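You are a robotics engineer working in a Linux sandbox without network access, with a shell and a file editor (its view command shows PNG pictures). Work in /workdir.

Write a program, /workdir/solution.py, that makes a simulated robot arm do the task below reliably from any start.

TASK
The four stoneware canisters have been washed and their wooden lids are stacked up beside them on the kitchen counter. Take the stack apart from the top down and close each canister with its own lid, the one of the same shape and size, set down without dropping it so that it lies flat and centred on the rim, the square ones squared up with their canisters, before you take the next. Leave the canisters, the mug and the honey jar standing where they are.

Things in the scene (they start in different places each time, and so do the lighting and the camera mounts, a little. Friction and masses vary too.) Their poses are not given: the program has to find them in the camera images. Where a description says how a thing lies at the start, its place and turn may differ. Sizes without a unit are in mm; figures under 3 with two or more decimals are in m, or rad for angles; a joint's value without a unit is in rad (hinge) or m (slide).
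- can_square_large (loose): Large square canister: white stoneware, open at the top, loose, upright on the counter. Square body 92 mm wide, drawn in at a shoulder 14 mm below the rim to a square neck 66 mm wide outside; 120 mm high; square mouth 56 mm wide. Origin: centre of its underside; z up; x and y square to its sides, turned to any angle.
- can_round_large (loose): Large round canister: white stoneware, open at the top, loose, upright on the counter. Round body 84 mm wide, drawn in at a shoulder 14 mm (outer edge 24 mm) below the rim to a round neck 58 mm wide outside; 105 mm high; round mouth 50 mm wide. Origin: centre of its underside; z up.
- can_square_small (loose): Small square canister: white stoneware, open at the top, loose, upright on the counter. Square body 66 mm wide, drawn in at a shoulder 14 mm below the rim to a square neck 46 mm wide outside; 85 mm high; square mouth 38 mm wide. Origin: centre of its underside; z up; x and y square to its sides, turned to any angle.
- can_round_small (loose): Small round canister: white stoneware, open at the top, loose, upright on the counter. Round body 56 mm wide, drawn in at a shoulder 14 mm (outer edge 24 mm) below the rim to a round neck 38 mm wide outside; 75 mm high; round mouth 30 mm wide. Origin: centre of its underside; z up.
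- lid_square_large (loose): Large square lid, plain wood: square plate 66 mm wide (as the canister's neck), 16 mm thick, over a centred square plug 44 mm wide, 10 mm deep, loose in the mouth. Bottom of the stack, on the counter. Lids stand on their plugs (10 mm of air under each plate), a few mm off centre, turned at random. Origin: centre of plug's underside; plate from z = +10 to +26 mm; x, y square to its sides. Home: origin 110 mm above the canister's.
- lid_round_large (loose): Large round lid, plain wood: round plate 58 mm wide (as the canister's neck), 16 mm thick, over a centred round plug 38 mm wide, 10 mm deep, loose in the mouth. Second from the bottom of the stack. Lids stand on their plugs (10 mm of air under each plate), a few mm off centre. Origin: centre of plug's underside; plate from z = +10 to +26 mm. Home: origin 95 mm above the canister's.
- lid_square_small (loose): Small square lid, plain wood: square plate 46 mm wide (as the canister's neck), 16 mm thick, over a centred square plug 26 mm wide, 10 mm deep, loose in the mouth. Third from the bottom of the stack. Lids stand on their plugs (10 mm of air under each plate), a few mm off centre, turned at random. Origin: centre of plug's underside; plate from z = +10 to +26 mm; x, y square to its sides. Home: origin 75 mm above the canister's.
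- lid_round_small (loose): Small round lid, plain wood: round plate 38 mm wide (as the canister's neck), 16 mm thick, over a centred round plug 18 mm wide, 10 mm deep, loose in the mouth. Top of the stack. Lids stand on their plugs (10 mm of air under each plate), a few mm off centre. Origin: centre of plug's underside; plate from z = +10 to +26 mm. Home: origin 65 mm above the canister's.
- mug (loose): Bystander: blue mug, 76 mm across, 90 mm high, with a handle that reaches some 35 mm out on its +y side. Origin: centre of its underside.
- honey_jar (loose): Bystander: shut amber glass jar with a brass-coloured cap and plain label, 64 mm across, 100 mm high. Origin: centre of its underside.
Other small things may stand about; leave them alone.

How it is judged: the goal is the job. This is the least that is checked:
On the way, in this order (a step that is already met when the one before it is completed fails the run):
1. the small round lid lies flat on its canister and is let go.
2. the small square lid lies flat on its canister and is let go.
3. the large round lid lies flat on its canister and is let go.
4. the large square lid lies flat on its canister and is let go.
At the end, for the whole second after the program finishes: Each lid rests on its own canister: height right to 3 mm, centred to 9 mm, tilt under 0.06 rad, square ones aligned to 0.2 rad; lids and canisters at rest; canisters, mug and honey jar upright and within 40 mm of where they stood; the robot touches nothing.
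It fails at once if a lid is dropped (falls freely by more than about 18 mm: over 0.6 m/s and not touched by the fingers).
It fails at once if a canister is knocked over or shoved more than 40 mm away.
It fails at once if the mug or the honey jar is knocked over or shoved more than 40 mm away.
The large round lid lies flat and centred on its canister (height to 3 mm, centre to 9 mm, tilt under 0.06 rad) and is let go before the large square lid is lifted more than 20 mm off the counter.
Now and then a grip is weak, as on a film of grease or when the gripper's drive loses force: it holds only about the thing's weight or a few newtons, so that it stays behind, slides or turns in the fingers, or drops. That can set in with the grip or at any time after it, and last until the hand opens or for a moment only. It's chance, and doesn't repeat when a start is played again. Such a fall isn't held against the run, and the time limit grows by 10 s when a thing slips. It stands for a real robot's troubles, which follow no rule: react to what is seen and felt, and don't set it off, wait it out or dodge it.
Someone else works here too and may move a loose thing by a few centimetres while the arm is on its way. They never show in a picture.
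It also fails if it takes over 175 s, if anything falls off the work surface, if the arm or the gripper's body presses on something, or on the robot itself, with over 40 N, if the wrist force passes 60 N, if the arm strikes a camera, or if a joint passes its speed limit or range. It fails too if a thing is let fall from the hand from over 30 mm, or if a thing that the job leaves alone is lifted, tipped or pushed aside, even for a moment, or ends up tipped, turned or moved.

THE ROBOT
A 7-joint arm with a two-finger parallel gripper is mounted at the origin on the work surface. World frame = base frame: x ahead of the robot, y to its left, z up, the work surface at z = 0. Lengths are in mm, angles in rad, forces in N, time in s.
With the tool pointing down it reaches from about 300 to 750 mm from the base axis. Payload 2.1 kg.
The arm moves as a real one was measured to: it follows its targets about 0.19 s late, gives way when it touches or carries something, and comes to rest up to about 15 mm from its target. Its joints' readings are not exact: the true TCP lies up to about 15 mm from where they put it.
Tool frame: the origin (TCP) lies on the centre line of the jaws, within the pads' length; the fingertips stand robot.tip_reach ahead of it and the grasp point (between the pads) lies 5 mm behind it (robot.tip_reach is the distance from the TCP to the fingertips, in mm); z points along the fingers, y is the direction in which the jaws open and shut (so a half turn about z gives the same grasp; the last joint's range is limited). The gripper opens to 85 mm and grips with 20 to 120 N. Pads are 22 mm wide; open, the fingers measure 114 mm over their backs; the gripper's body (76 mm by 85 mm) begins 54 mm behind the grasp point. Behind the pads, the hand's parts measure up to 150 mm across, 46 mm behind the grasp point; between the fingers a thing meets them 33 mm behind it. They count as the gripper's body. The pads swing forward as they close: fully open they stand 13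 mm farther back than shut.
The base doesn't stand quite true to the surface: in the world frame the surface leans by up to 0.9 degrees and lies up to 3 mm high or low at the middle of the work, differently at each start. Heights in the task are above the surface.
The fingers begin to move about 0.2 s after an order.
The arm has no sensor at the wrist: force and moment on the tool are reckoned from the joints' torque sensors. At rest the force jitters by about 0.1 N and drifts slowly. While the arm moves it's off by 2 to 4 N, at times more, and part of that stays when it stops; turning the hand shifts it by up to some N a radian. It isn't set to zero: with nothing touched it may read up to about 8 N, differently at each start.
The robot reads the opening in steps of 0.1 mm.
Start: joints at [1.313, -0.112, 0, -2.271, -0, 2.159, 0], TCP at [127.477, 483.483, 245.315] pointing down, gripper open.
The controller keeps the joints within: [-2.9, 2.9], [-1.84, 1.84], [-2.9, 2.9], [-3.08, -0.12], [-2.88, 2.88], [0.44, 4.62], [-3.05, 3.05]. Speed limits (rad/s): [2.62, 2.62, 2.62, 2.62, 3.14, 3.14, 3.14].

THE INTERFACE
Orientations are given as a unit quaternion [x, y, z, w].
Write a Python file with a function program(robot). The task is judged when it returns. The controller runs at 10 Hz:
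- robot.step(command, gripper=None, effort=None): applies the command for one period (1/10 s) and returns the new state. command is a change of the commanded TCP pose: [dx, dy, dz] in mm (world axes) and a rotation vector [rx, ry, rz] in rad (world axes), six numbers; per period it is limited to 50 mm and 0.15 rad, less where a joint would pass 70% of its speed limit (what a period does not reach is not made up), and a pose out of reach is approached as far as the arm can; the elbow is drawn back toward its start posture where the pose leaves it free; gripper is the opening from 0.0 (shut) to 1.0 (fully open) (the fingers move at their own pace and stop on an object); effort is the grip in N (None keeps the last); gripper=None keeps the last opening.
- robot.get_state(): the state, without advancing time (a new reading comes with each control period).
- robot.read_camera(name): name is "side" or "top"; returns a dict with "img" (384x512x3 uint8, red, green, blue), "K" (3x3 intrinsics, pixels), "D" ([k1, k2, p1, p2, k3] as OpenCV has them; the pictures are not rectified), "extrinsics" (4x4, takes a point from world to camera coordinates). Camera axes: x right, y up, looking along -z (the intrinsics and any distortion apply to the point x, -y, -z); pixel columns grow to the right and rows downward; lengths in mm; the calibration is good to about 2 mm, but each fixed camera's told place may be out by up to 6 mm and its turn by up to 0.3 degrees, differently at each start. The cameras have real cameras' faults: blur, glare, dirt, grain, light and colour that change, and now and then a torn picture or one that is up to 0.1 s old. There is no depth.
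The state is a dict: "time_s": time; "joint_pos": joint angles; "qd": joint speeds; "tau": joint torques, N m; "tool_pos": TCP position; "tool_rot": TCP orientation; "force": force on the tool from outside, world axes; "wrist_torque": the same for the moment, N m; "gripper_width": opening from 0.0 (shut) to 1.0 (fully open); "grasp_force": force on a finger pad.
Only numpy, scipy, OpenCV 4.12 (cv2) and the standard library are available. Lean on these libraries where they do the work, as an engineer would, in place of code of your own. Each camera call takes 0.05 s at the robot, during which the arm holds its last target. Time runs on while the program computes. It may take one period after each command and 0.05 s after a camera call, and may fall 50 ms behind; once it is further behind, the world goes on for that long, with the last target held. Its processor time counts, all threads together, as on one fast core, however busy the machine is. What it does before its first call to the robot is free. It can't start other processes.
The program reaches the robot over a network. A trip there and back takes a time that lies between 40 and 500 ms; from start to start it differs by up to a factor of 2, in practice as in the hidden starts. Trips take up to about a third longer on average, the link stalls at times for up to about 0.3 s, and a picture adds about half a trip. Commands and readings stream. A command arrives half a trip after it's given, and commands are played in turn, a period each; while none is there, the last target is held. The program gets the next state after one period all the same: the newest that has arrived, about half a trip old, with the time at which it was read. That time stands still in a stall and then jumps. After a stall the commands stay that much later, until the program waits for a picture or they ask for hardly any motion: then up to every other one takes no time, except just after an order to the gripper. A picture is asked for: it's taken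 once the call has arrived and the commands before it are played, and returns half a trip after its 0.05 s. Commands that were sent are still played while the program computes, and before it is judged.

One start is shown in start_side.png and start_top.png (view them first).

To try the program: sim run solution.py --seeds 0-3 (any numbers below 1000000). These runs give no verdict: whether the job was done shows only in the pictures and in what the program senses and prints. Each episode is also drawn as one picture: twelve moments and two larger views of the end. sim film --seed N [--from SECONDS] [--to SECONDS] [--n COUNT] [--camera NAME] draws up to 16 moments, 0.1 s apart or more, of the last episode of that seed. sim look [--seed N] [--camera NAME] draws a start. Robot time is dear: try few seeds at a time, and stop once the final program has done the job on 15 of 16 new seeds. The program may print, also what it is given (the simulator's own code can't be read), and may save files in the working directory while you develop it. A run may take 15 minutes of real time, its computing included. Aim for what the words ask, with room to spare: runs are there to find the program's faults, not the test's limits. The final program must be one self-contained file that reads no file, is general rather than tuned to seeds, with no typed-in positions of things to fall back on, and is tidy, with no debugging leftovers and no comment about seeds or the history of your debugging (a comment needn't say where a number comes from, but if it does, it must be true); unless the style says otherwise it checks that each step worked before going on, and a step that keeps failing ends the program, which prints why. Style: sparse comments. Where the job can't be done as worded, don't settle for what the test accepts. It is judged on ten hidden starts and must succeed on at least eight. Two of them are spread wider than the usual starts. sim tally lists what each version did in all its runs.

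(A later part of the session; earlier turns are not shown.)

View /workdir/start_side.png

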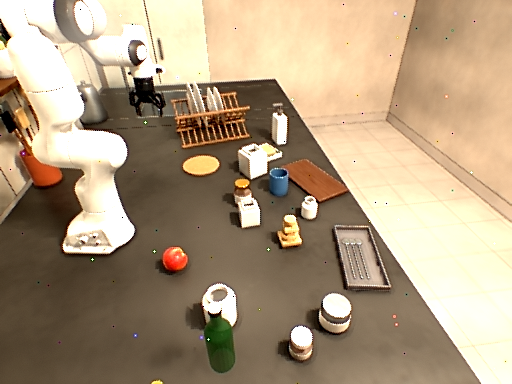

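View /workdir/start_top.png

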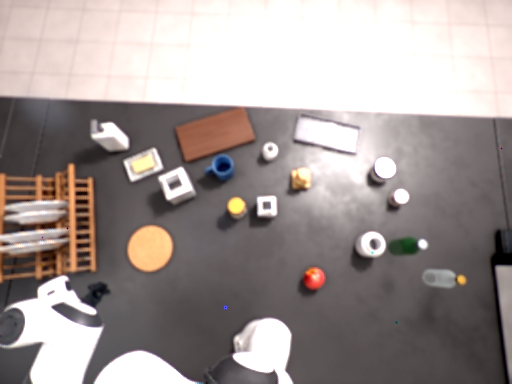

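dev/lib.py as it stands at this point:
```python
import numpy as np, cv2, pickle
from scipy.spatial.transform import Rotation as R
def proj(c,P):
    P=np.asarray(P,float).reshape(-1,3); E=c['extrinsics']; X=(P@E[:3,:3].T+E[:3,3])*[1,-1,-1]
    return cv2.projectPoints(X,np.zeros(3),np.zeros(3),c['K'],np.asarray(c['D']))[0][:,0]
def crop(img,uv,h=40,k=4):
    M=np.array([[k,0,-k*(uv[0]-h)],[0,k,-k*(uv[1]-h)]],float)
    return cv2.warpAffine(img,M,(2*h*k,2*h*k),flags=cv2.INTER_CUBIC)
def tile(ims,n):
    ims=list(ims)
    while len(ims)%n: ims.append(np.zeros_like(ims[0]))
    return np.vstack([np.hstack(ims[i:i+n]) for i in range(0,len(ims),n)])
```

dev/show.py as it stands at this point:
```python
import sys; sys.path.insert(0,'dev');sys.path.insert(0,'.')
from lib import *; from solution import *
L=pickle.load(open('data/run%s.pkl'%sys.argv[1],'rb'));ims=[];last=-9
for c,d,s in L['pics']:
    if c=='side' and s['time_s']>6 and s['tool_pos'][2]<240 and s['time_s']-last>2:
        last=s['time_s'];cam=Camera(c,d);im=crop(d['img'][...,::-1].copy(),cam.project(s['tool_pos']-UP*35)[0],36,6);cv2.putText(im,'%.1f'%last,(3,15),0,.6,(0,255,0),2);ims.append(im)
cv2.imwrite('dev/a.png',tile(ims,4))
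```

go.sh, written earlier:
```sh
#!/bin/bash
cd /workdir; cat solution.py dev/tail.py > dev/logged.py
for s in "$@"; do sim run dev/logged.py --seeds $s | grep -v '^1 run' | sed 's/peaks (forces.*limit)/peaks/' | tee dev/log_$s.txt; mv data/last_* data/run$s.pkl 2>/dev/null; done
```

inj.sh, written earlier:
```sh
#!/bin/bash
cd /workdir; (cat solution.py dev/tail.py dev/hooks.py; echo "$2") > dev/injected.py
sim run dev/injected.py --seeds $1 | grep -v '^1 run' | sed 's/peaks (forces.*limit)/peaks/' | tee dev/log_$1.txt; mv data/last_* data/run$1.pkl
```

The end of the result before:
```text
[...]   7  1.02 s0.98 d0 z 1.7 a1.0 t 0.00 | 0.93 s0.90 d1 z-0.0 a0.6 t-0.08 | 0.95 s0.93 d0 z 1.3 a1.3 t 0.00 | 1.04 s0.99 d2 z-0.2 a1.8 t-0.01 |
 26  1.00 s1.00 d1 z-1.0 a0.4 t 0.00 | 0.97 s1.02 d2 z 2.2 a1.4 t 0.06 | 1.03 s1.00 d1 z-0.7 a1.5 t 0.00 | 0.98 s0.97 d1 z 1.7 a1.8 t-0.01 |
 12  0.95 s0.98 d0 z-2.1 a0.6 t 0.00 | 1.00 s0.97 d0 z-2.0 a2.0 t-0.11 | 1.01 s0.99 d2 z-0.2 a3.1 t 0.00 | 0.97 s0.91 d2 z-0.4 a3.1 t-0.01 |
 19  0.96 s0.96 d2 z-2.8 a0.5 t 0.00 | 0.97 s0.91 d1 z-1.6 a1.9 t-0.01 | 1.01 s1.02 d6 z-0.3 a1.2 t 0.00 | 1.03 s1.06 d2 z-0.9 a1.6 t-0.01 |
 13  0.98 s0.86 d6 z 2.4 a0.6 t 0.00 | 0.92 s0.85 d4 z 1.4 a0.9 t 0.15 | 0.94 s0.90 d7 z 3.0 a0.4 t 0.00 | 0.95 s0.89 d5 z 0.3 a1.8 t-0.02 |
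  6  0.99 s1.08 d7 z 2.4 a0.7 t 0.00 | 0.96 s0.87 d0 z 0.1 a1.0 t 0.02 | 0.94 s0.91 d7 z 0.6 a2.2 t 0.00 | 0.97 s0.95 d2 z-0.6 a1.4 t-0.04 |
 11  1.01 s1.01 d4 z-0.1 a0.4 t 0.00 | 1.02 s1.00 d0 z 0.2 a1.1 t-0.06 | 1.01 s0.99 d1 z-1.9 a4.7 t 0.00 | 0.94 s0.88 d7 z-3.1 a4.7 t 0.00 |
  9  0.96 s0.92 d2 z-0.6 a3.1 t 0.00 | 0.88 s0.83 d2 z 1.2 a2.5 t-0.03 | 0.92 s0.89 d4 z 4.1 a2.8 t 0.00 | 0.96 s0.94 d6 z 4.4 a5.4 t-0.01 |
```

```bash
cd /workdir; head -40 dev/log_22.txt | cut -c1-260; python3 - <<'E'
import sys; sys.path.insert(0,'dev')
from lib import *
np.set_printoptions(precision=1,suppress=True,linewidth=200)
L=pickle.load(open(f'data/run22.pkl','rb'));print(L['end'])
for s,k in L['steps']:
    if 27.5<s['time_s']<30 or 50.5<s['time_s']<52.7: print('%.2f'%s['time_s'],s['tool_pos'],s['force'],'%.1f %.1f'%(s['gripper_width']*85,s['grasp_force']),k or '')
E
python3 dev/show.py 22
```

View /workdir/dev/a.png

```text
seed 22: ran (103.55 s, 4.02 s of it while the program computed)
  peaks: {'wrist_N': 8.82, 'joint_speed': 0.53}
  printed:
       6.3 frames {'side': 1, 'top': 3} {'small round': [523, 265], 'small square': [572, -372], 'large round': [528, -60], 'large square': [604, -190], 'stack': [680, -19], 'mug': [404, 307], 'jar': [432, 121]}
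           side-lid(-0.0,-0.3)q0.47 top-lid(-0.1,0.2)q0.71
           grip(0.00,0) gap 65 disc(2.5,0.0)q0.71 hand(-0.0,0.3)q0.76 | hover@  11.4 True w63.9 f0
      14.6 descend contact True off [ -0.6   0.2 -10. ] yaw 0.01
           touch residual 0.3 +- 2.1
      18.7 descend contact False off [ 0.4 -1.4 -1.1] yaw 0.01
      19.7 gripped 35.5 force 49.9
    >>> inject askew small round
           grip(-1.57,0) gap 32 disc(-1.2,0.0)q0.45 hand(-0.5,-0.2)q0.60 held(-0.7,-1.5)q0.47 | hover@  24.7 True w35.5 f50
      29.1 descend contact True off [-1.  -0.1 -6.9] yaw -1.56
           hand(0.2,-1.0)q0.61 disc(-0.5,1.3)q0.36 | lookout@  33.9 side-lid(0.2,-0.2)q0.61 top-lid(0.1,0.0)q0.68
    the small round lid lies 0.4 mm off centre, 0.9 mm high, turned 0.00 rad
           side-lid(-0.2,-0.1)q0.57 top-lid(-0.5,0.1)q0.88
           grip(-0.29,0) gap 54 disc(0.2,-0.2)q0.76 hand(-0.2,-0.6)q0.77 | hover@  38.3 True w72.0 f0
      42.3 descend contact False off [ 0.1 -0.3 -1.1] yaw -0.28
      43.4 gripped 44.6 force 50.6
    >>> inject askew small square
           grip(-1.35,0) gap 85 disc(-0.1,0.4)q0.49 hand(0.2,0.1)q0.60 held(-0.7,-1.6)q0.29 | hover@  48.2 True w44.6 f50
      51.8 descend contact True off [ -0.8   0.7 -11.4] yaw -1.34
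           hand(0.5,-0.2)q0.62 disc(-0.2,0.2)q0.59 | lookout@  56.7 fit[small square,3]=0.47 fit[small square,3]=0.43 side-lid(0.8,-2.2)q0.47 top-lid(-0.2,-0.1)q0.61
    the small square lid lies 2.6 mm off centre, 4.2 mm high, turned 0.05 rad
           side-lid(-0.0,0.0)q0.58 top-lid(-0.5,-0.0)q0.90
           grip(-0.00,0) gap 57 disc(0.3,-0.1)q0.73 hand(-0.1,0.2)q0.69 | hover@  61.5 True w84.1 f0
      65.3 descend contact False off [-0.5  0.4 -1.2] yaw 0.01
      66.4 gripped 55.7 force 53.0
    >>> inject askew large round
           grip(1.57,0) gap 63 disc(0.1,-0.1)q0.65 hand(-0.2,0.4)q0.69 held(-0.8,-0.7)q0.53 | hover@  71.6 True w55.7 f53
      74.3 descend contact True off [ -1.1  -1.3 -18.4] yaw 1.58
           hand(-0.2,0.1)q0.56 disc(-0.1,0.0)q0.47 | lookout@  79.0 side-lid(-0.1,-0.8)q0.45 top-lid(0.5,0.1)q0.79
    the large round lid lies 1.5 mm off centre, 3.7 mm high, turned 0.00 rad
           side-lid(0.4,-0.2)q0.76 top-lid(0.1,-0.6)q0.84
           grip(-0.30,0) gap 48 disc(0.1,-0.3)q0.76 hand(-0.2,-0.5)q0.76 | hover@  84.4 True w85.0 f0
      88.5 descend contact False off [-0.1  0.1 -1.2] yaw -0.29
      89.5 gripped 64.2 force 58.6
    >>> inject askew large square
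           grip(-1.02,0) gap 100 disc(0.8,-0.5)q0.61 hand(0.3,0.0)q0.75 held(-0.8,-0.7)q0.29 | hover@  93.6 True w64.2 f58
      96.9 descend contact True off [ -0.7   0.4 -10.2] yaw -1.01
{'small round': array([524.2, 264.8,  -0.2]), 'small square': array([ 574.3, -371.9,   -0.5]), 'large round': array([529.9, -60. ,  -0.3]), 'large square': array([ 605.7, -189.3,   -0.5]), 'mug': array([406.8, 306.1,   0.1]), 'jar': array([434. , 120.5,  -0. ])}
27.55 [533.7 269.3 109.5] [ 1.6 -0.9 -6. ] 35.5 49.9 
27.66 [533.6 269.4 109.2] [ 1.9 -0.2 -6.2] 35.5 49.9 
27.75 [533.6 269.5 108.9] [ 1.8  0.2 -6.9] 35.5 49.9 
27.84 [533.5 269.6 108.3] [ 1.9  0.3 -7.1] 35.5 49.9 
27.94 [533.4 269.6 107.2] [ 2.2 -1.4 -6.7] 35.5 49.9 
28.03 [533.4 269.6 106. ] [ 1.1 -1.4 -6.7] 35.5 49.9 
28.12 [533.4 269.7 104.8] [ 1.5 -0.2 -6.1] 35.5 49.9 
28.24 [533.3 269.7 103.2] [ 2.4 -0.7 -4.8] 35.5 49.9 
28.34 [533.3 269.8 102. ] [ 2.6 -1.4 -5.7] 35.5 49.9 
28.43 [533.3 269.9 100.9] [ 2.4 -1.1 -5.9] 35.5 49.9 
28.52 [533.3 269.9  99.8] [ 1.8 -0.6 -4.1] 35.5 49.9 
28.60 [533.3 270.   99. ] [ 1.4 -0.4 -5.9] 35.5 49.9 
28.69 [533.3 270.   97.9] [ 1.8 -0.9 -5.5] 35.5 49.9 
28.86 [533.8 270.2  97.5] [ 1.4 -1.1 -4.4] 35.5 50.1 
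28.92 [533.8 270.3  97.5] [ 1.1 -0.8 -3.8] 35.5 50.1 
29.00 [534.  270.3  97.5] [ 1.3 -0.5 -3.1] 35.5 50.2 
29.14 [534.1 270.4  97.5] [ 0.3 -0.6 -2.5] 35.5 50.2 
29.26 [534.2 270.5  97.5] [ 0.3 -1.2 -1.9] 35.5 50.3 {'gripper': 0.8, 'effort': 50.0}
29.37 [534.3 270.5  97.4] [ 0.2 -1.5 -1.1] 35.5 50.4 
29.47 [534.3 270.6  97.4] [ 0.4 -2.4 -1.3] 35.5 50.3 
29.51 [534.3 270.6  97.4] [ 0.4 -2.3 -1.4] 35.5 50.3 
29.59 [534.4 270.6  97.6] [ 1.1 -1.3 -5.7] 35.5 49.9 
29.70 [534.4 270.6  97.6] [ 1.4 -1.6 -6.1] 36.9 9.6 
29.85 [534.4 270.7  97.6] [ 1.2 -1.5 -5.7] 58.5 0.0 
29.96 [534.3 270.7  97.6] [ 0.9 -1.3 -6. ] 67.9 0.0 
50.62 [ 578.2 -373.8  114.8] [ 1.7  0.7 -5. ] 44.6 50.4 
50.66 [ 578.  -373.6  114.4] [ 0.9  0.3 -5.3] 44.6 50.4 
50.78 [ 577.6 -373.4  112.9] [ 0.8  0.5 -6.4] 44.6 50.4 
50.87 [ 577.4 -373.2  111.9] [ 1.5  0.3 -6.6] 44.6 50.4 
50.98 [ 577.2 -373.   110.6] [ 0.6 -0.1 -6.2] 44.6 50.4 
51.11 [ 577.1 -372.8  109. ] [ 2.1  0.1 -7. ] 44.6 50.4 
51.21 [ 577.2 -373.   108.3] [ 1.2 -0.5 -6.1] 44.6 50.5 
51.30 [ 577.4 -373.   108.3] [ 1.4 -0.6 -5.8] 44.6 50.6 
51.42 [ 577.5 -373.1  108.3] [ 0.8 -0.9 -5.7] 44.6 50.6 
51.47 [ 577.6 -373.2  108.2] [ 0.7 -0.4 -4.9] 44.6 50.7 
51.47 [ 577.6 -373.2  108.2] [ 0.7 -0.4 -4.9] 44.6 50.7 
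51.70 [ 578.1 -373.4  108.2] [ 0.2  0.1 -2.5] 44.6 50.8 
51.79 [ 578.3 -373.6  108.1] [ 0.2 -0.6 -1.5] 44.6 50.9 
51.90 [ 578.4 -373.6  108.1] [ 0.1 -0.7 -0.6] 44.6 50.9 {'gripper': 0.8941176470588236, 'effort': 50.0}
51.99 [ 578.6 -373.7  108. ] [ 0.3 -0.3 -0.4] 44.6 50.9 
52.10 [ 578.7 -373.8  108. ] [ 0.2 -0.5  0.4] 44.6 51.0 
52.21 [ 578.8 -373.9  108. ] [ 0.1 -0.3  0.5] 44.6 51.0 
52.31 [ 579.1 -374.   108.3] [ 0.6  0.1 -4.4] 44.6 50.5 
52.39 [ 579.1 -374.   108.3] [ 0.9  0.  -3.9] 44.6 50.6 
52.45 [ 579.2 -373.9  108.3] [ 1.1 -0.1 -5.3] 50.4 0.0 
52.54 [ 579.2 -373.7  108.3] [ 1.7  0.2 -4. ] 63.7 0.0 
52.69 [ 579.3 -373.6  108.2] [ 1.5  0.1 -3.8] 76.0 0.0
```

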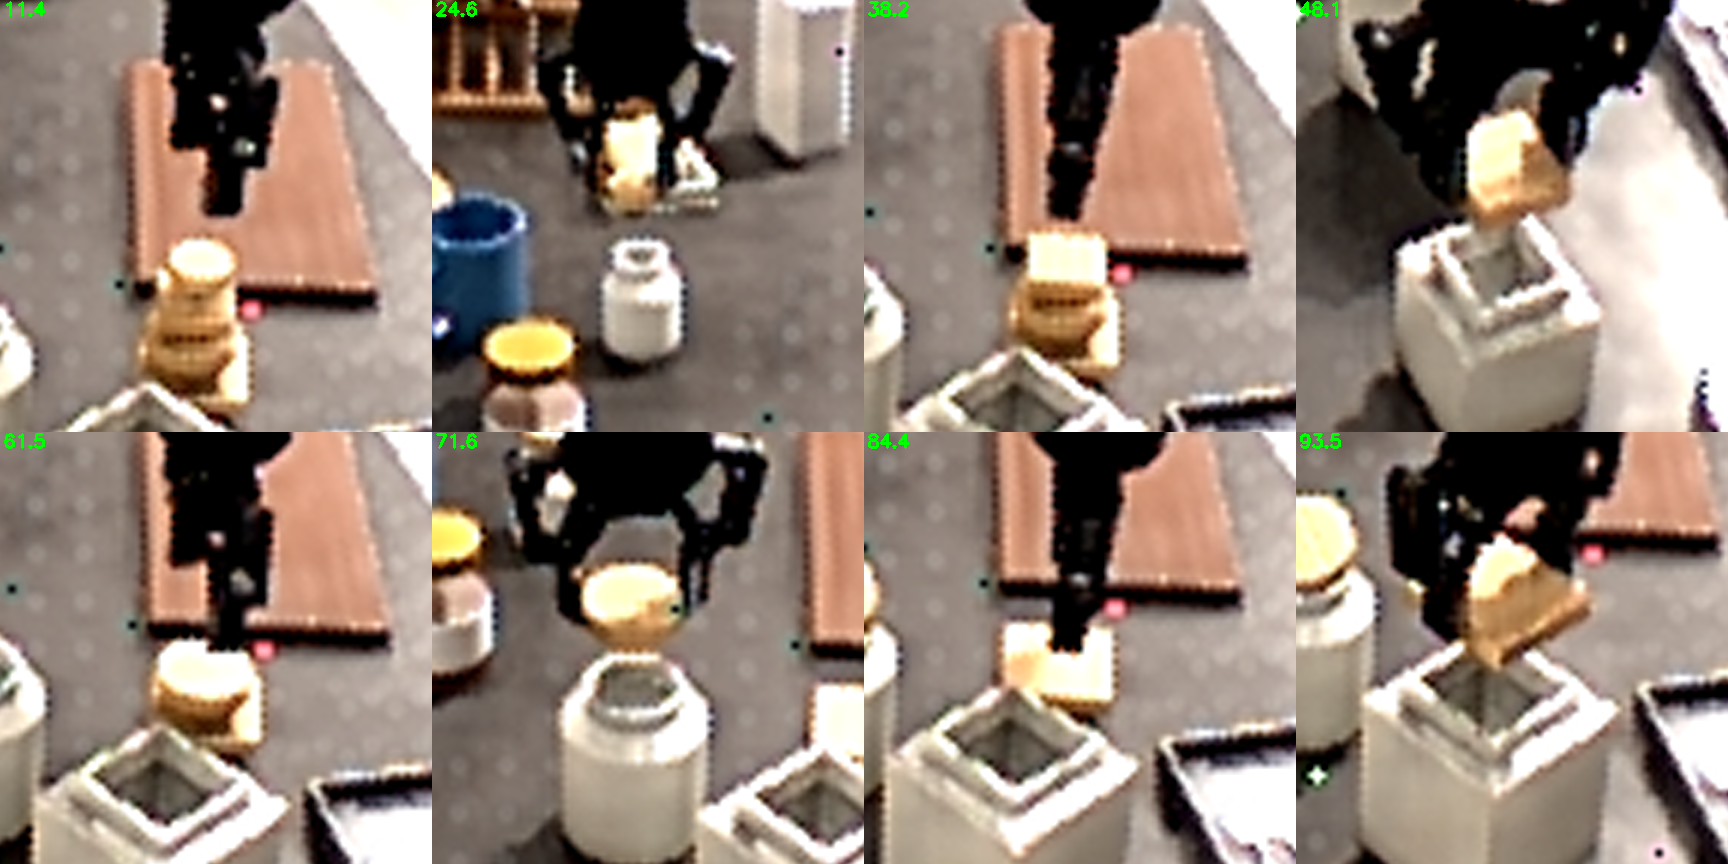

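```bash
cd /workdir && wc -l solution.py && sed -n 1,520p solution.py
```

```bash
cd /workdir && sed -n 520,1100p solution.py
```

```bash
cd /workdir && cat dev/tail.py dev/hooks.py dev/go.sh dev/inj.sh dev/t11.py dev/cal.py dev/end.py; ls data; sim tally
```

```text
1216 solution.py
"""Closes four canisters with their lids, taken from a stack.

Models of the things and of the hand are matched to both cameras' pictures. The matches and
every touch go into one least-squares estimate of the things' places and of the errors of
the cameras, the joints and the counter.
"""
import itertools
from collections import Counter
from dataclasses import dataclass, field, replace

import cv2
import numpy as np
from scipy.spatial.transform import Rotation
from scipy.special import expit

cv2.setNumThreads(1)

# square, body width, neck and lid width, mouth width, height
CANS = {
    "small round": (False, 56, 38, 30, 75),
    "small square": (True, 66, 46, 38, 85),
    "large round": (False, 84, 58, 50, 105),
    "large square": (True, 92, 66, 56, 120),
}
ORDER = list(CANS)
PLUG, LID = 10.0, 26.0
OPENING, TIP = 85.0, 14.0
QUARTER = np.pi / 2
UP = np.array([0.0, 0.0, 1.0])
FLIP = np.diag([1.0, -1.0, -1.0])
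# modified Denavit-Hartenberg table: a, d, twist in quarter turns
LINKS = [(0, 333, 0), (0, 0, -1), (0, 316, 1), (82.5, 0, 1), (-82.5, 384, -1), (0, 0, 1), (88, 0, 1)]

# lightness, warmth, and two shading terms that are fitted to each picture
WHITE, WHITE_SIDE, MOUTH = (1, 0, 0, 0), (0.65, 0, 1, 0), (0.3, 0, 0, 1)
WOOD, WOOD_SIDE, WOOD_BELOW, WOOD_DARK = (0.8, 0.4, 0, 0), (0.4, 0.4, 1, 0), (0.6, 0.4, 0, 1), (0.1, 0.25, 1, 0)
BRASS, BRASS_SIDE, AMBER, LABEL = (0.8, 0.9, 0, 0), (0.2, 0.6, 0, 0), (0.15, 0.15, 0, 1), (0.35, 0, 1, 0)
BLACK, BLUE = (-0.6, 0, 0, 0), (0, -0.8, 0, 0)


class Failure(Exception):
    """The job cannot go on."""


class Retry(Exception):
    """A step went wrong; look again and start the lid over."""


def wrap(angle, period):
    return (angle + period / 2) % period - period / 2


def azimuth(vector):
    return np.arctan2(vector[1], vector[0])


def spin(yaw):
    return Rotation.from_rotvec(UP * yaw).as_matrix()


def pointing_down(yaw):
    return spin(yaw) @ FLIP


def joint_axes(q):
    """A point on each joint's axis, and its direction."""
    R, p, points, axes = np.eye(3), np.zeros(3), [], []
    turns = Rotation.from_euler("XZ", [(link[2] * QUARTER, angle) for link, angle in zip(LINKS, q)])
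    for (a, d, _), turn in zip(LINKS, turns.as_matrix()):
        p = p + R[:, 0] * a
        R = R @ turn
        p = p + R[:, 2] * d
        points.append(p)
        axes.append(R[:, 2])
    return np.array(points), np.array(axes)


def jacobian(q, point):
    points, axes = joint_axes(q)
    return np.hstack([np.cross(axes, point - points), axes]).T


# Shapes are lists of convex solids: (lower ring, upper ring, side colour, top colour).

def ring(square, width, z):
    n = 4 if square else 16
    a = (np.arange(n) + 0.5) * 2 * np.pi / n
    r = width / 2 * (np.sqrt(2) if square else 1.013)
    return np.stack([r * np.cos(a), r * np.sin(a), np.full(n, float(z))], 1)


def prism(square, width, z0, z1, side, top=None, top_width=None):
    return ring(square, width, z0), ring(square, top_width or width, z1), side, top or side


def placed(shape, pos, rot=np.eye(3)):
    return [(a @ rot.T + pos, b @ rot.T + pos, side, top) for a, b, side, top in shape]


def envelope(shape, margin=0.0):
    """A round shape that holds an upright one however it is turned."""
    return [prism(False, 2 * (np.hypot(*a[0, :2]) + margin), a[0, 2], b[0, 2] + margin, WHITE) for a, b, _, _ in shape]


def can_shape(name):
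    square, body, neck, mouth, h = CANS[name]
    trunk = [prism(square, body, 0, h - (14 if square else 24), WHITE_SIDE, WHITE)]
    if not square:
        trunk.append(prism(False, body, h - 24, h - 14, WHITE, top_width=neck))
    return trunk + [prism(square, neck, h - 14, h, WHITE_SIDE, WHITE), prism(square, mouth, h, h, MOUTH)]


def lid_shape(name, top=WOOD):
    square, _, plate, _, _ = CANS[name]
    return [prism(square, plate - 20, 0, PLUG, WOOD_DARK), prism(square, plate, PLUG, LID, WOOD_SIDE, top)]


def closed_shape(name):
    return can_shape(name)[:-1] + placed(lid_shape(name)[1:], UP * (CANS[name][4] - PLUG))


def stack_shape(names):
    """Only the bottom lid's turn is modelled: a square lid above it is drawn round."""
    shape = []
    for level, name in enumerate(names[::-1]):
        top = WOOD if name == names[0] else WOOD_BELOW
        square, _, plate, _, _ = CANS[name]
        lid = lid_shape(name, top)
        if square and level:
            lid = [prism(False, plate - 17, 0, PLUG, WOOD_DARK), prism(False, plate + 5, PLUG, LID, WOOD_SIDE, top)]
        shape += placed(lid, UP * LID * level)
    return shape


HANDLE = placed([prism(True, 14, 20, 75, BLUE)], np.array([0, 48.0, 0])) + placed(
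    [prism(True, 14, 25, 70, BLUE)], np.array([0, 65.0, 0]))
MUG = [prism(False, 76, 0, 90, BLUE)]
JAR = [prism(False, 64, 0, 14, AMBER), prism(False, 64, 14, 50, LABEL), prism(False, 64, 50, 66, AMBER),
       prism(False, 64, 66, 84, AMBER, top_width=46), prism(False, 54, 89, 100, BRASS_SIDE, BRASS)]
WRIST_DISC_Z = -336.0
WRIST_DISC = [prism(False, 62, 0, 0, BLACK)]
WRIST_BULGE = [prism(False, 190, -215, -160, BLACK)]


def pad_swing(width):
    """How far the fingertips stand back from where they are when shut."""
    return 57.2 - np.sqrt(57.5 ** 2 - (width / 2 - 5.7) ** 2)


def hand_shape(width):
    """The gripper's body and its two fingers, in the tool frame."""
    def bar(a, b, thick, wide):
        along = (b - a) / np.linalg.norm(b - a)
        side = np.array([-along[1], along[0]]) * thick / 2
        a, b = a - along * thick / 3, b + along * thick / 3
        outline = np.array([a + side, a - side, b - side, b + side])
        return np.c_[np.full(4, -wide / 2), outline], np.c_[np.full(4, wide / 2), outline], BLACK, BLACK

    tip = TIP - pad_swing(width)
    inner, outer = np.array([13.2, -78.7]), np.array([30.6, -86.7])
    joint, pad = np.array([width / 2 + 7.5, tip - 42.5]), np.array([width / 2 + 3.75, tip])
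    knuckle = outer + spin(0.87 * (1 - width / OPENING))[:2, :2] @ [31.5, -1.1]
    heel = joint + [18.0, -5.5]
    finger = [bar(inner, joint, 10, 28), bar(outer, knuckle, 2, 28), bar(knuckle, heel, 11, 24),
              bar(heel, joint, 4, 22), bar(joint + [-1, 0], joint + [-1, 32], 13, 15),
              bar(pad - [0, 35], pad - [0, 2.5], 7.5, 22)]
    body = [prism(False, 76, -160, -114, BLACK), prism(False, 76, -114, -101, BLACK, top_width=50),
            bar(np.array([0, -105.0]), np.array([0, -83.7]), 59, 35)]
    return body + finger + placed(finger, np.zeros(3), spin(np.pi))


class Camera:
    def __init__(self, name, shot):
        self.name = name
        self.K, self.D = np.array(shot["K"], float), np.array(shot["D"], float)
        E = np.diag([1.0, -1.0, -1.0]) @ np.array(shot["extrinsics"], float)[:3]
        self.rvec, self.tvec = cv2.Rodrigues(E[:, :3].copy())[0], E[:, 3].copy()
        self.R = E[:, :3]
        self.pos = -self.R.T @ self.tvec
        self.blur = {"side": 0.85, "top": 1.25}[name]

    def project(self, points):
        return cv2.projectPoints(np.reshape(points, (-1, 3)), self.rvec, self.tvec, self.K, self.D)[0][:, 0]

    def slope(self, point):
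        """Pixels per mm of world motion at a point."""
        return cv2.projectPoints(point[None], self.rvec, self.tvec, self.K, self.D)[1][:, 3:6] @ self.R

    def window(self, solids):
        px = self.project(np.concatenate([r for s in solids for r in s[:2]]))
        corner = np.floor(px.min(0)).astype(int) - 4
        return corner, np.ceil(px.max(0)).astype(int) + 5 - corner

    def paint(self, solids, window, fine=4):
        corner, (w, h) = window
        img = np.zeros((h * fine, w * fine, 4), np.float32)
        if solids:
            px = self.project(np.concatenate([r for s in solids for r in s[:2]]))
            px = np.round(((px - corner + 0.5) * fine - 0.5) * 16).astype(np.int32)
        for ring0, _, side, top in solids:
            n = len(ring0)
            cv2.fillConvexPoly(img, cv2.convexHull(px[:2 * n]), side, shift=4)
            if top != side:
                cv2.fillConvexPoly(img, px[n:2 * n], top, shift=4)
            px = px[2 * n:]
        return cv2.resize(img, (w, h), interpolation=cv2.INTER_AREA)

    def outline(self, solids, window):
        mask = self.paint([(a, b, WHITE, WHITE) for a, b, _, _ in solids], window, 1)[..., 0]
        return cv2.dilate(mask, np.ones((3, 3), np.uint8))


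def gradient(plane, sigma):
    smooth = cv2.GaussianBlur(plane, (0, 0), sigma)
    return np.dstack([cv2.Sobel(smooth, cv2.CV_32F, dx, 1 - dx, scale=0.125) for dx in (1, 0)])


def power(edges):
    return np.einsum("ijk,ijk->ij", edges, edges)


@dataclass
class Match:
    shift: np.ndarray
    quality: float
    strength: float


class View:
    """The mean of a camera's frames, as contrast-normalised edges of lightness and of warmth."""
    MARGIN = 100
    COUNTER = np.s_[150:300:3, 150:330:3]

    def __init__(self, cam, frames):
        self.cam = cam
        img = np.mean(frames, 0, dtype=np.float32)
        smooth = cv2.medianBlur(img, 3)
        stuck = np.abs(img - smooth) > 25 + cv2.morphologyEx(smooth, cv2.MORPH_GRADIENT, np.ones((3, 3)))
        img = np.where(stuck, smooth, img)
        grey = np.median(img[self.COUNTER], (0, 1)) + 10
        r, g, b = cv2.split(img)
        warm = r * grey[1] / grey[0] - b * grey[1] / grey[2]
        warm = (np.minimum(np.abs(warm), np.abs(r - b) * 2) * np.sign(warm)).astype(np.float32)
        edges = [gradient((r + g + b) / 3, 0.7), gradient(warm, 1.0)]
        total = power(edges[0]) + power(edges[1])
        level = np.sqrt(cv2.GaussianBlur(total, (0, 0), 3.0) + 2 * np.median(total[self.COUNTER]) + 0.1)
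        self.brightness = np.maximum(np.maximum(r, g), b)
        self.colour, self.warmth = self.brightness - np.minimum(np.minimum(r, g), b), warm / (r + b + 20)
        self.light, self.warm = (cv2.copyMakeBorder(e / level[..., None], *[self.MARGIN] * 4, cv2.BORDER_CONSTANT)
                                 for e in edges)

    def darks(self):
        """The same view with glints and bright things flattened, for finding the black gripper."""
        level = np.median(self.brightness[self.COUNTER]) + 5
        flat = 255 * np.tanh(cv2.morphologyEx(self.brightness, cv2.MORPH_OPEN, np.ones((3, 3))) / level)
        return View(self.cam, [np.dstack([flat] * 3)])

    def tint(self, solids, front=()):
        window = self.cam.window(solids)
        inside = cv2.erode(self.cam.outline(solids, window), np.ones((3, 3), np.uint8), iterations=1 if front else 2)
        inside *= 1 - self.cam.outline(front, window)
        warmth = cv2.getRectSubPix(self.warmth, window[1].tolist(), (window[0] + (window[1] - 1) / 2).tolist())
        return float((warmth * inside).sum() / (inside.sum() + 4))

    def patches(self, window, reach):
        (x, y), (w, h) = window[0] + self.MARGIN - reach, window[1] + 2 * reach
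        if min(x, y) < 0 or x + w > self.light.shape[1] or y + h > self.light.shape[0]:
            return [np.zeros((h, w, 2), np.float32)] * 2
        return self.light[y:y + h, x:x + w], self.warm[y:y + h, x:x + w]

    def surface(self, solids, reach, behind=(), front=(), region=None, quick=False):
        """For each shift of up to `reach` pixels: the edge strength the model explains, and its share."""
        cam = self.cam
        region = region or solids
        window = cam.window(region)
        planes = cv2.split(cam.paint([*behind, *solids], window, 2 if quick else 4))
        light, warm = gradient(planes[0], cam.blur), gradient(planes[1], cam.blur + 0.3)
        mask = cv2.blur(cv2.dilate(cam.outline(region, window), np.ones((3, 3), np.uint8)), (3, 3))
        seen_light, seen_warm = self.patches(window, reach)
        if front and quick:
            clear = 1 - cam.outline(front, (window[0] - reach, window[1] + 2 * reach))[..., None]
            seen_light, seen_warm = seen_light * clear, seen_warm * clear
        elif front:
            mask *= 1 - cv2.blur(cam.outline(front, window), (3, 3))
        weight = (mask / np.sqrt(cv2.GaussianBlur(power(light) + power(warm), (0, 0), 3.0) + 1e-3))[..., None]
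        bases = [light]
        if not quick:
            bloom = gradient(np.sqrt(power(light)), 0.4)
            bases += [gradient(planes[2], cam.blur) * 0.3, gradient(planes[3], cam.blur) * 0.3, bloom]
        bases = np.array(bases) * weight
        flat = bases.reshape(len(bases), -1)
        gram = flat @ flat.T
        gram += np.diag([1e-3] + [0.03 * gram[0, 0] + 1e-3] * (len(bases) - 1))
        hits = np.array([cv2.matchTemplate(seen_light, b, cv2.TM_CCORR) for b in bases])
        explained = np.einsum("kij,kl,lij->ij", hits, np.linalg.inv(gram), hits) * (hits[0] > 0)
        size = gram[0, 0]
        if planes[1].any():
            warm *= weight
            hit = cv2.matchTemplate(seen_warm, warm, cv2.TM_CCORR) / np.sqrt(power(warm).sum() + 1e-3)
            explained = np.maximum(explained + hit * np.abs(hit), 0)
            size += power(warm).sum()
        present = cv2.matchTemplate(power(seen_light) + power(seen_warm), mask * mask, cv2.TM_CCORR)
        return explained.astype(np.float32), (explained / (present + 0.1 * size + 10)).astype(np.float32)

    def match(self, solids, reach, behind=(), front=(), region=None):
        explained, share = self.surface(solids, reach + 1, behind, front, region)
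        row, col = np.array(np.unravel_index(explained[1:-1, 1:-1].argmax(), (2 * reach + 1,) * 2)) + 1
        near = np.sqrt(explained[row - 1:row + 2, col - 1:col + 2])
        du, dv = summit(near[1]), summit(near[:, 1])
        gain = ((near[1, 1] + du * (near[1, 2] - near[1, 0]) / 4 + dv * (near[2, 1] - near[0, 1]) / 4)
                / (near[1, 1] + 1e-6)) ** 2
        inside = near[1, 1] >= max(near[1].max(), near[:, 1].max())
        return Match(np.array([col + du, row + dv]) - reach - 1, float(share[row, col] * gain * inside),
                     float(explained[row, col] * gain))


def summit(three):
    """Offset of the top of the parabola through three evenly spaced values."""
    a, b, c = three
    return float(np.clip((c - a) / (2 * max(2 * b - a - c, 1e-6)), -0.6, 0.6))


@dataclass
class Sighting:
    pos: np.ndarray
    yaw: float
    score: float


def sweep(views, shape, centre, half, yaws, front=lambda cam: ()):
    """The places within `half` of `centre` where an upright shape fits, best first."""
    g = np.arange(-half, half + 0.1, 3.0)
    grid = np.stack([*np.meshgrid(g, g), np.zeros((len(g), len(g)))], -1) + centre
    mid = UP * 0.7 * shape[-1][1][0, 2]
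    total = np.zeros((len(yaws), len(g), len(g)), np.float32)
    for view in views:
        coarse = grid[::len(g) // 2, ::len(g) // 2]
        shift = (view.cam.project(coarse + mid) - view.cam.project(centre + mid)).reshape(3, 3, 2)
        u = np.linspace(-1, 1, len(g))
        blend = np.stack([u * (u - 1) / 2, 1 - u * u, u * (u + 1) / 2], 1)
        shift = np.einsum("ia,jb,abk->ijk", blend, blend, shift, optimize=True)
        reach = int(np.abs(shift).max()) + 4
        hiding = front(view.cam)
        for i, yaw in enumerate(yaws):
            share = view.surface(placed(shape, centre, spin(yaw)), reach, front=hiding, quick=True)[1]
            if view.cam.name == "side" and len(views) > 1:
                share = cv2.dilate(share, np.ones((7, 7), np.uint8))
            total[i] += cv2.remap(share, (shift + reach).astype(np.float32), None, cv2.INTER_LINEAR)
    best, yaw = total.max(0) / len(views), np.asarray(yaws)[total.argmax(0)]
    peaks = (best == cv2.dilate(best, np.ones((11, 11), np.uint8))) & (best > 0.03)
    return sorted(map(Sighting, grid[peaks], yaw[peaks], best[peaks]), key=lambda s: -s.score)


SQUARE_YAWS = np.arange(5) * QUARTER / 5


def search_counter(views, shape, yaws, count=5):
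    found = []
    for x, y in itertools.product((375, 530, 685), np.linspace(-465, 465, 7)):
        if np.hypot(x, y) < 800:
            found += sweep(views, shape, np.array([x, y, 0.0]), 84, yaws)
    kept = []
    for s in sorted(found, key=lambda s: -s.score):
        if np.hypot(*s.pos[:2]) < 780 and all(np.linalg.norm(s.pos - k.pos) > 35 for k in kept):
            kept.append(s)
            if len(kept) == count:
                break
    return kept


def best_turn(rate, yaws):
    """The yaw, between evenly spaced trials, that `rate` likes best."""
    step = yaws[1] - yaws[0]
    values = [rate(y) for y in yaws]
    i = int(np.argmax(values))
    before = values[i - 1] if i else rate(yaws[0] - step)
    after = values[i + 1] if i + 1 < len(yaws) else rate(yaws[-1] + step)
    return yaws[i] + step * summit([before, values[i], after])


def survey(views):
    """Finds the canisters, the stack, the mug and the jar, each in a place of its own."""
    kinds = {name: (can_shape(name), CANS[name][0]) for name in ORDER}
    kinds.update({"stack": (stack_shape(ORDER), True), "mug": (MUG, False), "jar": (JAR, False)})
    options = {}
    for name, (shape, square) in kinds.items():
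        options[name] = search_counter(views, shape, SQUARE_YAWS if square else [0.0])
        if not options[name]:
            raise Failure(f"cannot see the {name}")
        for s in options[name]:
            def fits(yaw):
                return [v.match(placed(shape, s.pos, spin(yaw)), 5 if v.cam.name == "side" else 2) for v in views]
            if square:
                s.yaw = best_turn(lambda y: sum(m.strength for m in fits(y)), s.yaw + np.array([-0.15, 0, 0.15]))
            s.score = np.mean([m.quality for m in fits(s.yaw)])
            tints = [v.tint(placed(shape, s.pos, spin(s.yaw))) for v in views]
            if name == "mug":
                s.score -= min(tints)
            elif name not in CANS:
                s.score += min(max(tints), 0.15)
            else:
                s.score -= 2 * max(np.abs(tints).min() - 0.03, 0)
                mouth = placed([(*shape[-1][:2], BLACK, BLACK)], s.pos, spin(s.yaw))
                s.score += 0.6 * max(v.match(mouth, 3 if v.cam.name == "side" else 1).quality for v in views)
    total = sum(np.ix_(*[[s.score for s in found] for found in options.values()]))
    for (i, a), (j, b) in itertools.combinations(enumerate(options.values()), 2):
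        clash = np.array([[np.linalg.norm(s.pos - t.pos) < 55 for t in b] for s in a])
        total = total - 10 * clash.reshape([len(a) if k == i else len(b) if k == j else 1 for k in range(total.ndim)])
    picks = np.unravel_index(total.argmax(), total.shape)
    return {name: found[i] for (name, found), i in zip(options.items(), picks)}


@dataclass
class Pose:
    pos: np.ndarray
    rot: np.ndarray

    @property
    def yaw(self):
        return azimuth(self.pos) + wrap(azimuth(self.rot[:, 0]) - azimuth(self.pos), 2 * np.pi)

    def to(self, other):
        """The move to another pose, turning the way that stays within the last joint's range."""
        turn = other.yaw - self.yaw
        tilt = Rotation.from_matrix(other.rot @ (spin(turn) @ self.rot).T).as_rotvec()
        return np.r_[other.pos - self.pos, tilt + UP * turn]


class Arm:
    """Moves the hand, making up for the link's delay and the joints' dry friction."""
    # A joint starts to move when the springs that pull it to its target overcome its friction.
    JOINT_SPRING, TOOL_SPRING = np.array([40, 30, 40, 10, 12, 18.7, 5]), 114e-6
    FRICTION = np.array([0, 0.58, 0, 0.31, 0.15, 0.44, 0.06])

    def __init__(self, robot):
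        self.robot = robot
        self.state = robot.get_state()
        self.sent = np.zeros((12, 6))
        self.preload = np.zeros(7)
        self.picture_times = []
        self.weakest_grip = 0.0

    @property
    def pending(self):
        """The share of a command that does not show in the reading yet, by its age in periods."""
        trip = (np.median(self.picture_times) - 0.05) / 1.5
        return expit((2.9 + 10 * trip - np.arange(len(self.sent))) / 0.6)

    @property
    def pose(self):
        return Pose(np.array(self.state["tool_pos"]), Rotation.from_quat(self.state["tool_rot"]).as_matrix())

    @property
    def width(self):
        return self.state["gripper_width"] * OPENING

    def step(self, twist=np.zeros(6), **grip):
        J = jacobian(self.state["joint_pos"], self.state["tool_pos"])
        spring = np.diag(self.JOINT_SPRING) + self.TOOL_SPRING * J[:3].T @ J[:3]
        swing = self.FRICTION * (np.linalg.pinv(J) @ twist) / 0.0015
        preload = np.clip(self.preload + swing, -self.FRICTION, self.FRICTION)
        self.state = self.robot.step(twist + J @ np.linalg.solve(spring, preload - self.preload), **grip)
        self.preload = preload
        self.weakest_grip = min(self.weakest_grip, self.state["grasp_force"])
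        self.sent = np.vstack([twist, self.sent[:-1]])

    def wait(self, periods):
        for _ in range(periods):
            self.step()

    def picture(self, name):
        before = self.state["time_s"]
        shot = self.robot.read_camera(name)
        self.state = self.robot.get_state()
        if len(self.picture_times) < 6:
            self.picture_times.append(self.state["time_s"] - before)
        self.sent = np.vstack([np.zeros((4, 6)), self.sent[:-4]])
        return shot

    def remaining(self, goal):
        return self.pose.to(goal) - self.pending @ self.sent

    def glide(self, *poses):
        """Runs through poses without feedback, rounding the corners."""
        legs = [self.remaining(poses[0])] + [a.to(b) for a, b in zip(poses, poses[1:])]
        plan, start = np.zeros((200, 6)), 0
        for leg in legs:
            far, turn = np.linalg.norm(leg[:3]), np.linalg.norm(leg[3:])
            n = int(np.ceil(max(far / 28, np.sqrt(far) * 0.7, turn / 0.08, 1)))
            u = np.linspace(0, 1, n + 1)
            plan[start:start + n] += np.diff(u * u * (3 - 2 * u))[:, None] * leg
            start += n - min(n // 4, 2)
        for twist in plan[:start + 2]:
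            self.step(twist)

    def servo(self, goal, speed):
        """One period of closing in on a pose, at up to `speed` mm/s vertically."""
        left = self.remaining(goal)
        slack = np.array([0.2, 0.2, 0, 0.005, 0.005, 0.01])
        twist = (left - np.clip(left, -slack, slack)) * [0.35, 0.35, 0.5, 0.2, 0.2, 0.25]
        limit = np.array([4, 4, speed / 10, 0.03, 0.03, 0.05])
        self.step(np.clip(twist, -limit, limit))


# Calibration: the usual error of the joints' readings, and how much higher than they are things look.
JOINT_BIAS = np.array([5, 7.5, 0, -4, 16, -9, 0]) * 1e-3
RESTING_LID_LOOKS, HELD_LID_LOOKS, ROUND_CAN_LOOKS = -2.3, 1.4, 1.0


class Estimate:
    """Robust linear least squares. A quantity is a matrix that acts on the vector of unknowns."""
    SIZE = 600

    def __init__(self):
        self.priors, self.rows = [], []
        self.x, self.expected = np.zeros(self.SIZE), np.zeros(self.SIZE)
        self.covariance = np.zeros((self.SIZE, self.SIZE))

    def unknowns(self, *sigmas, mean=0.0):
        first = len(self.priors)
```

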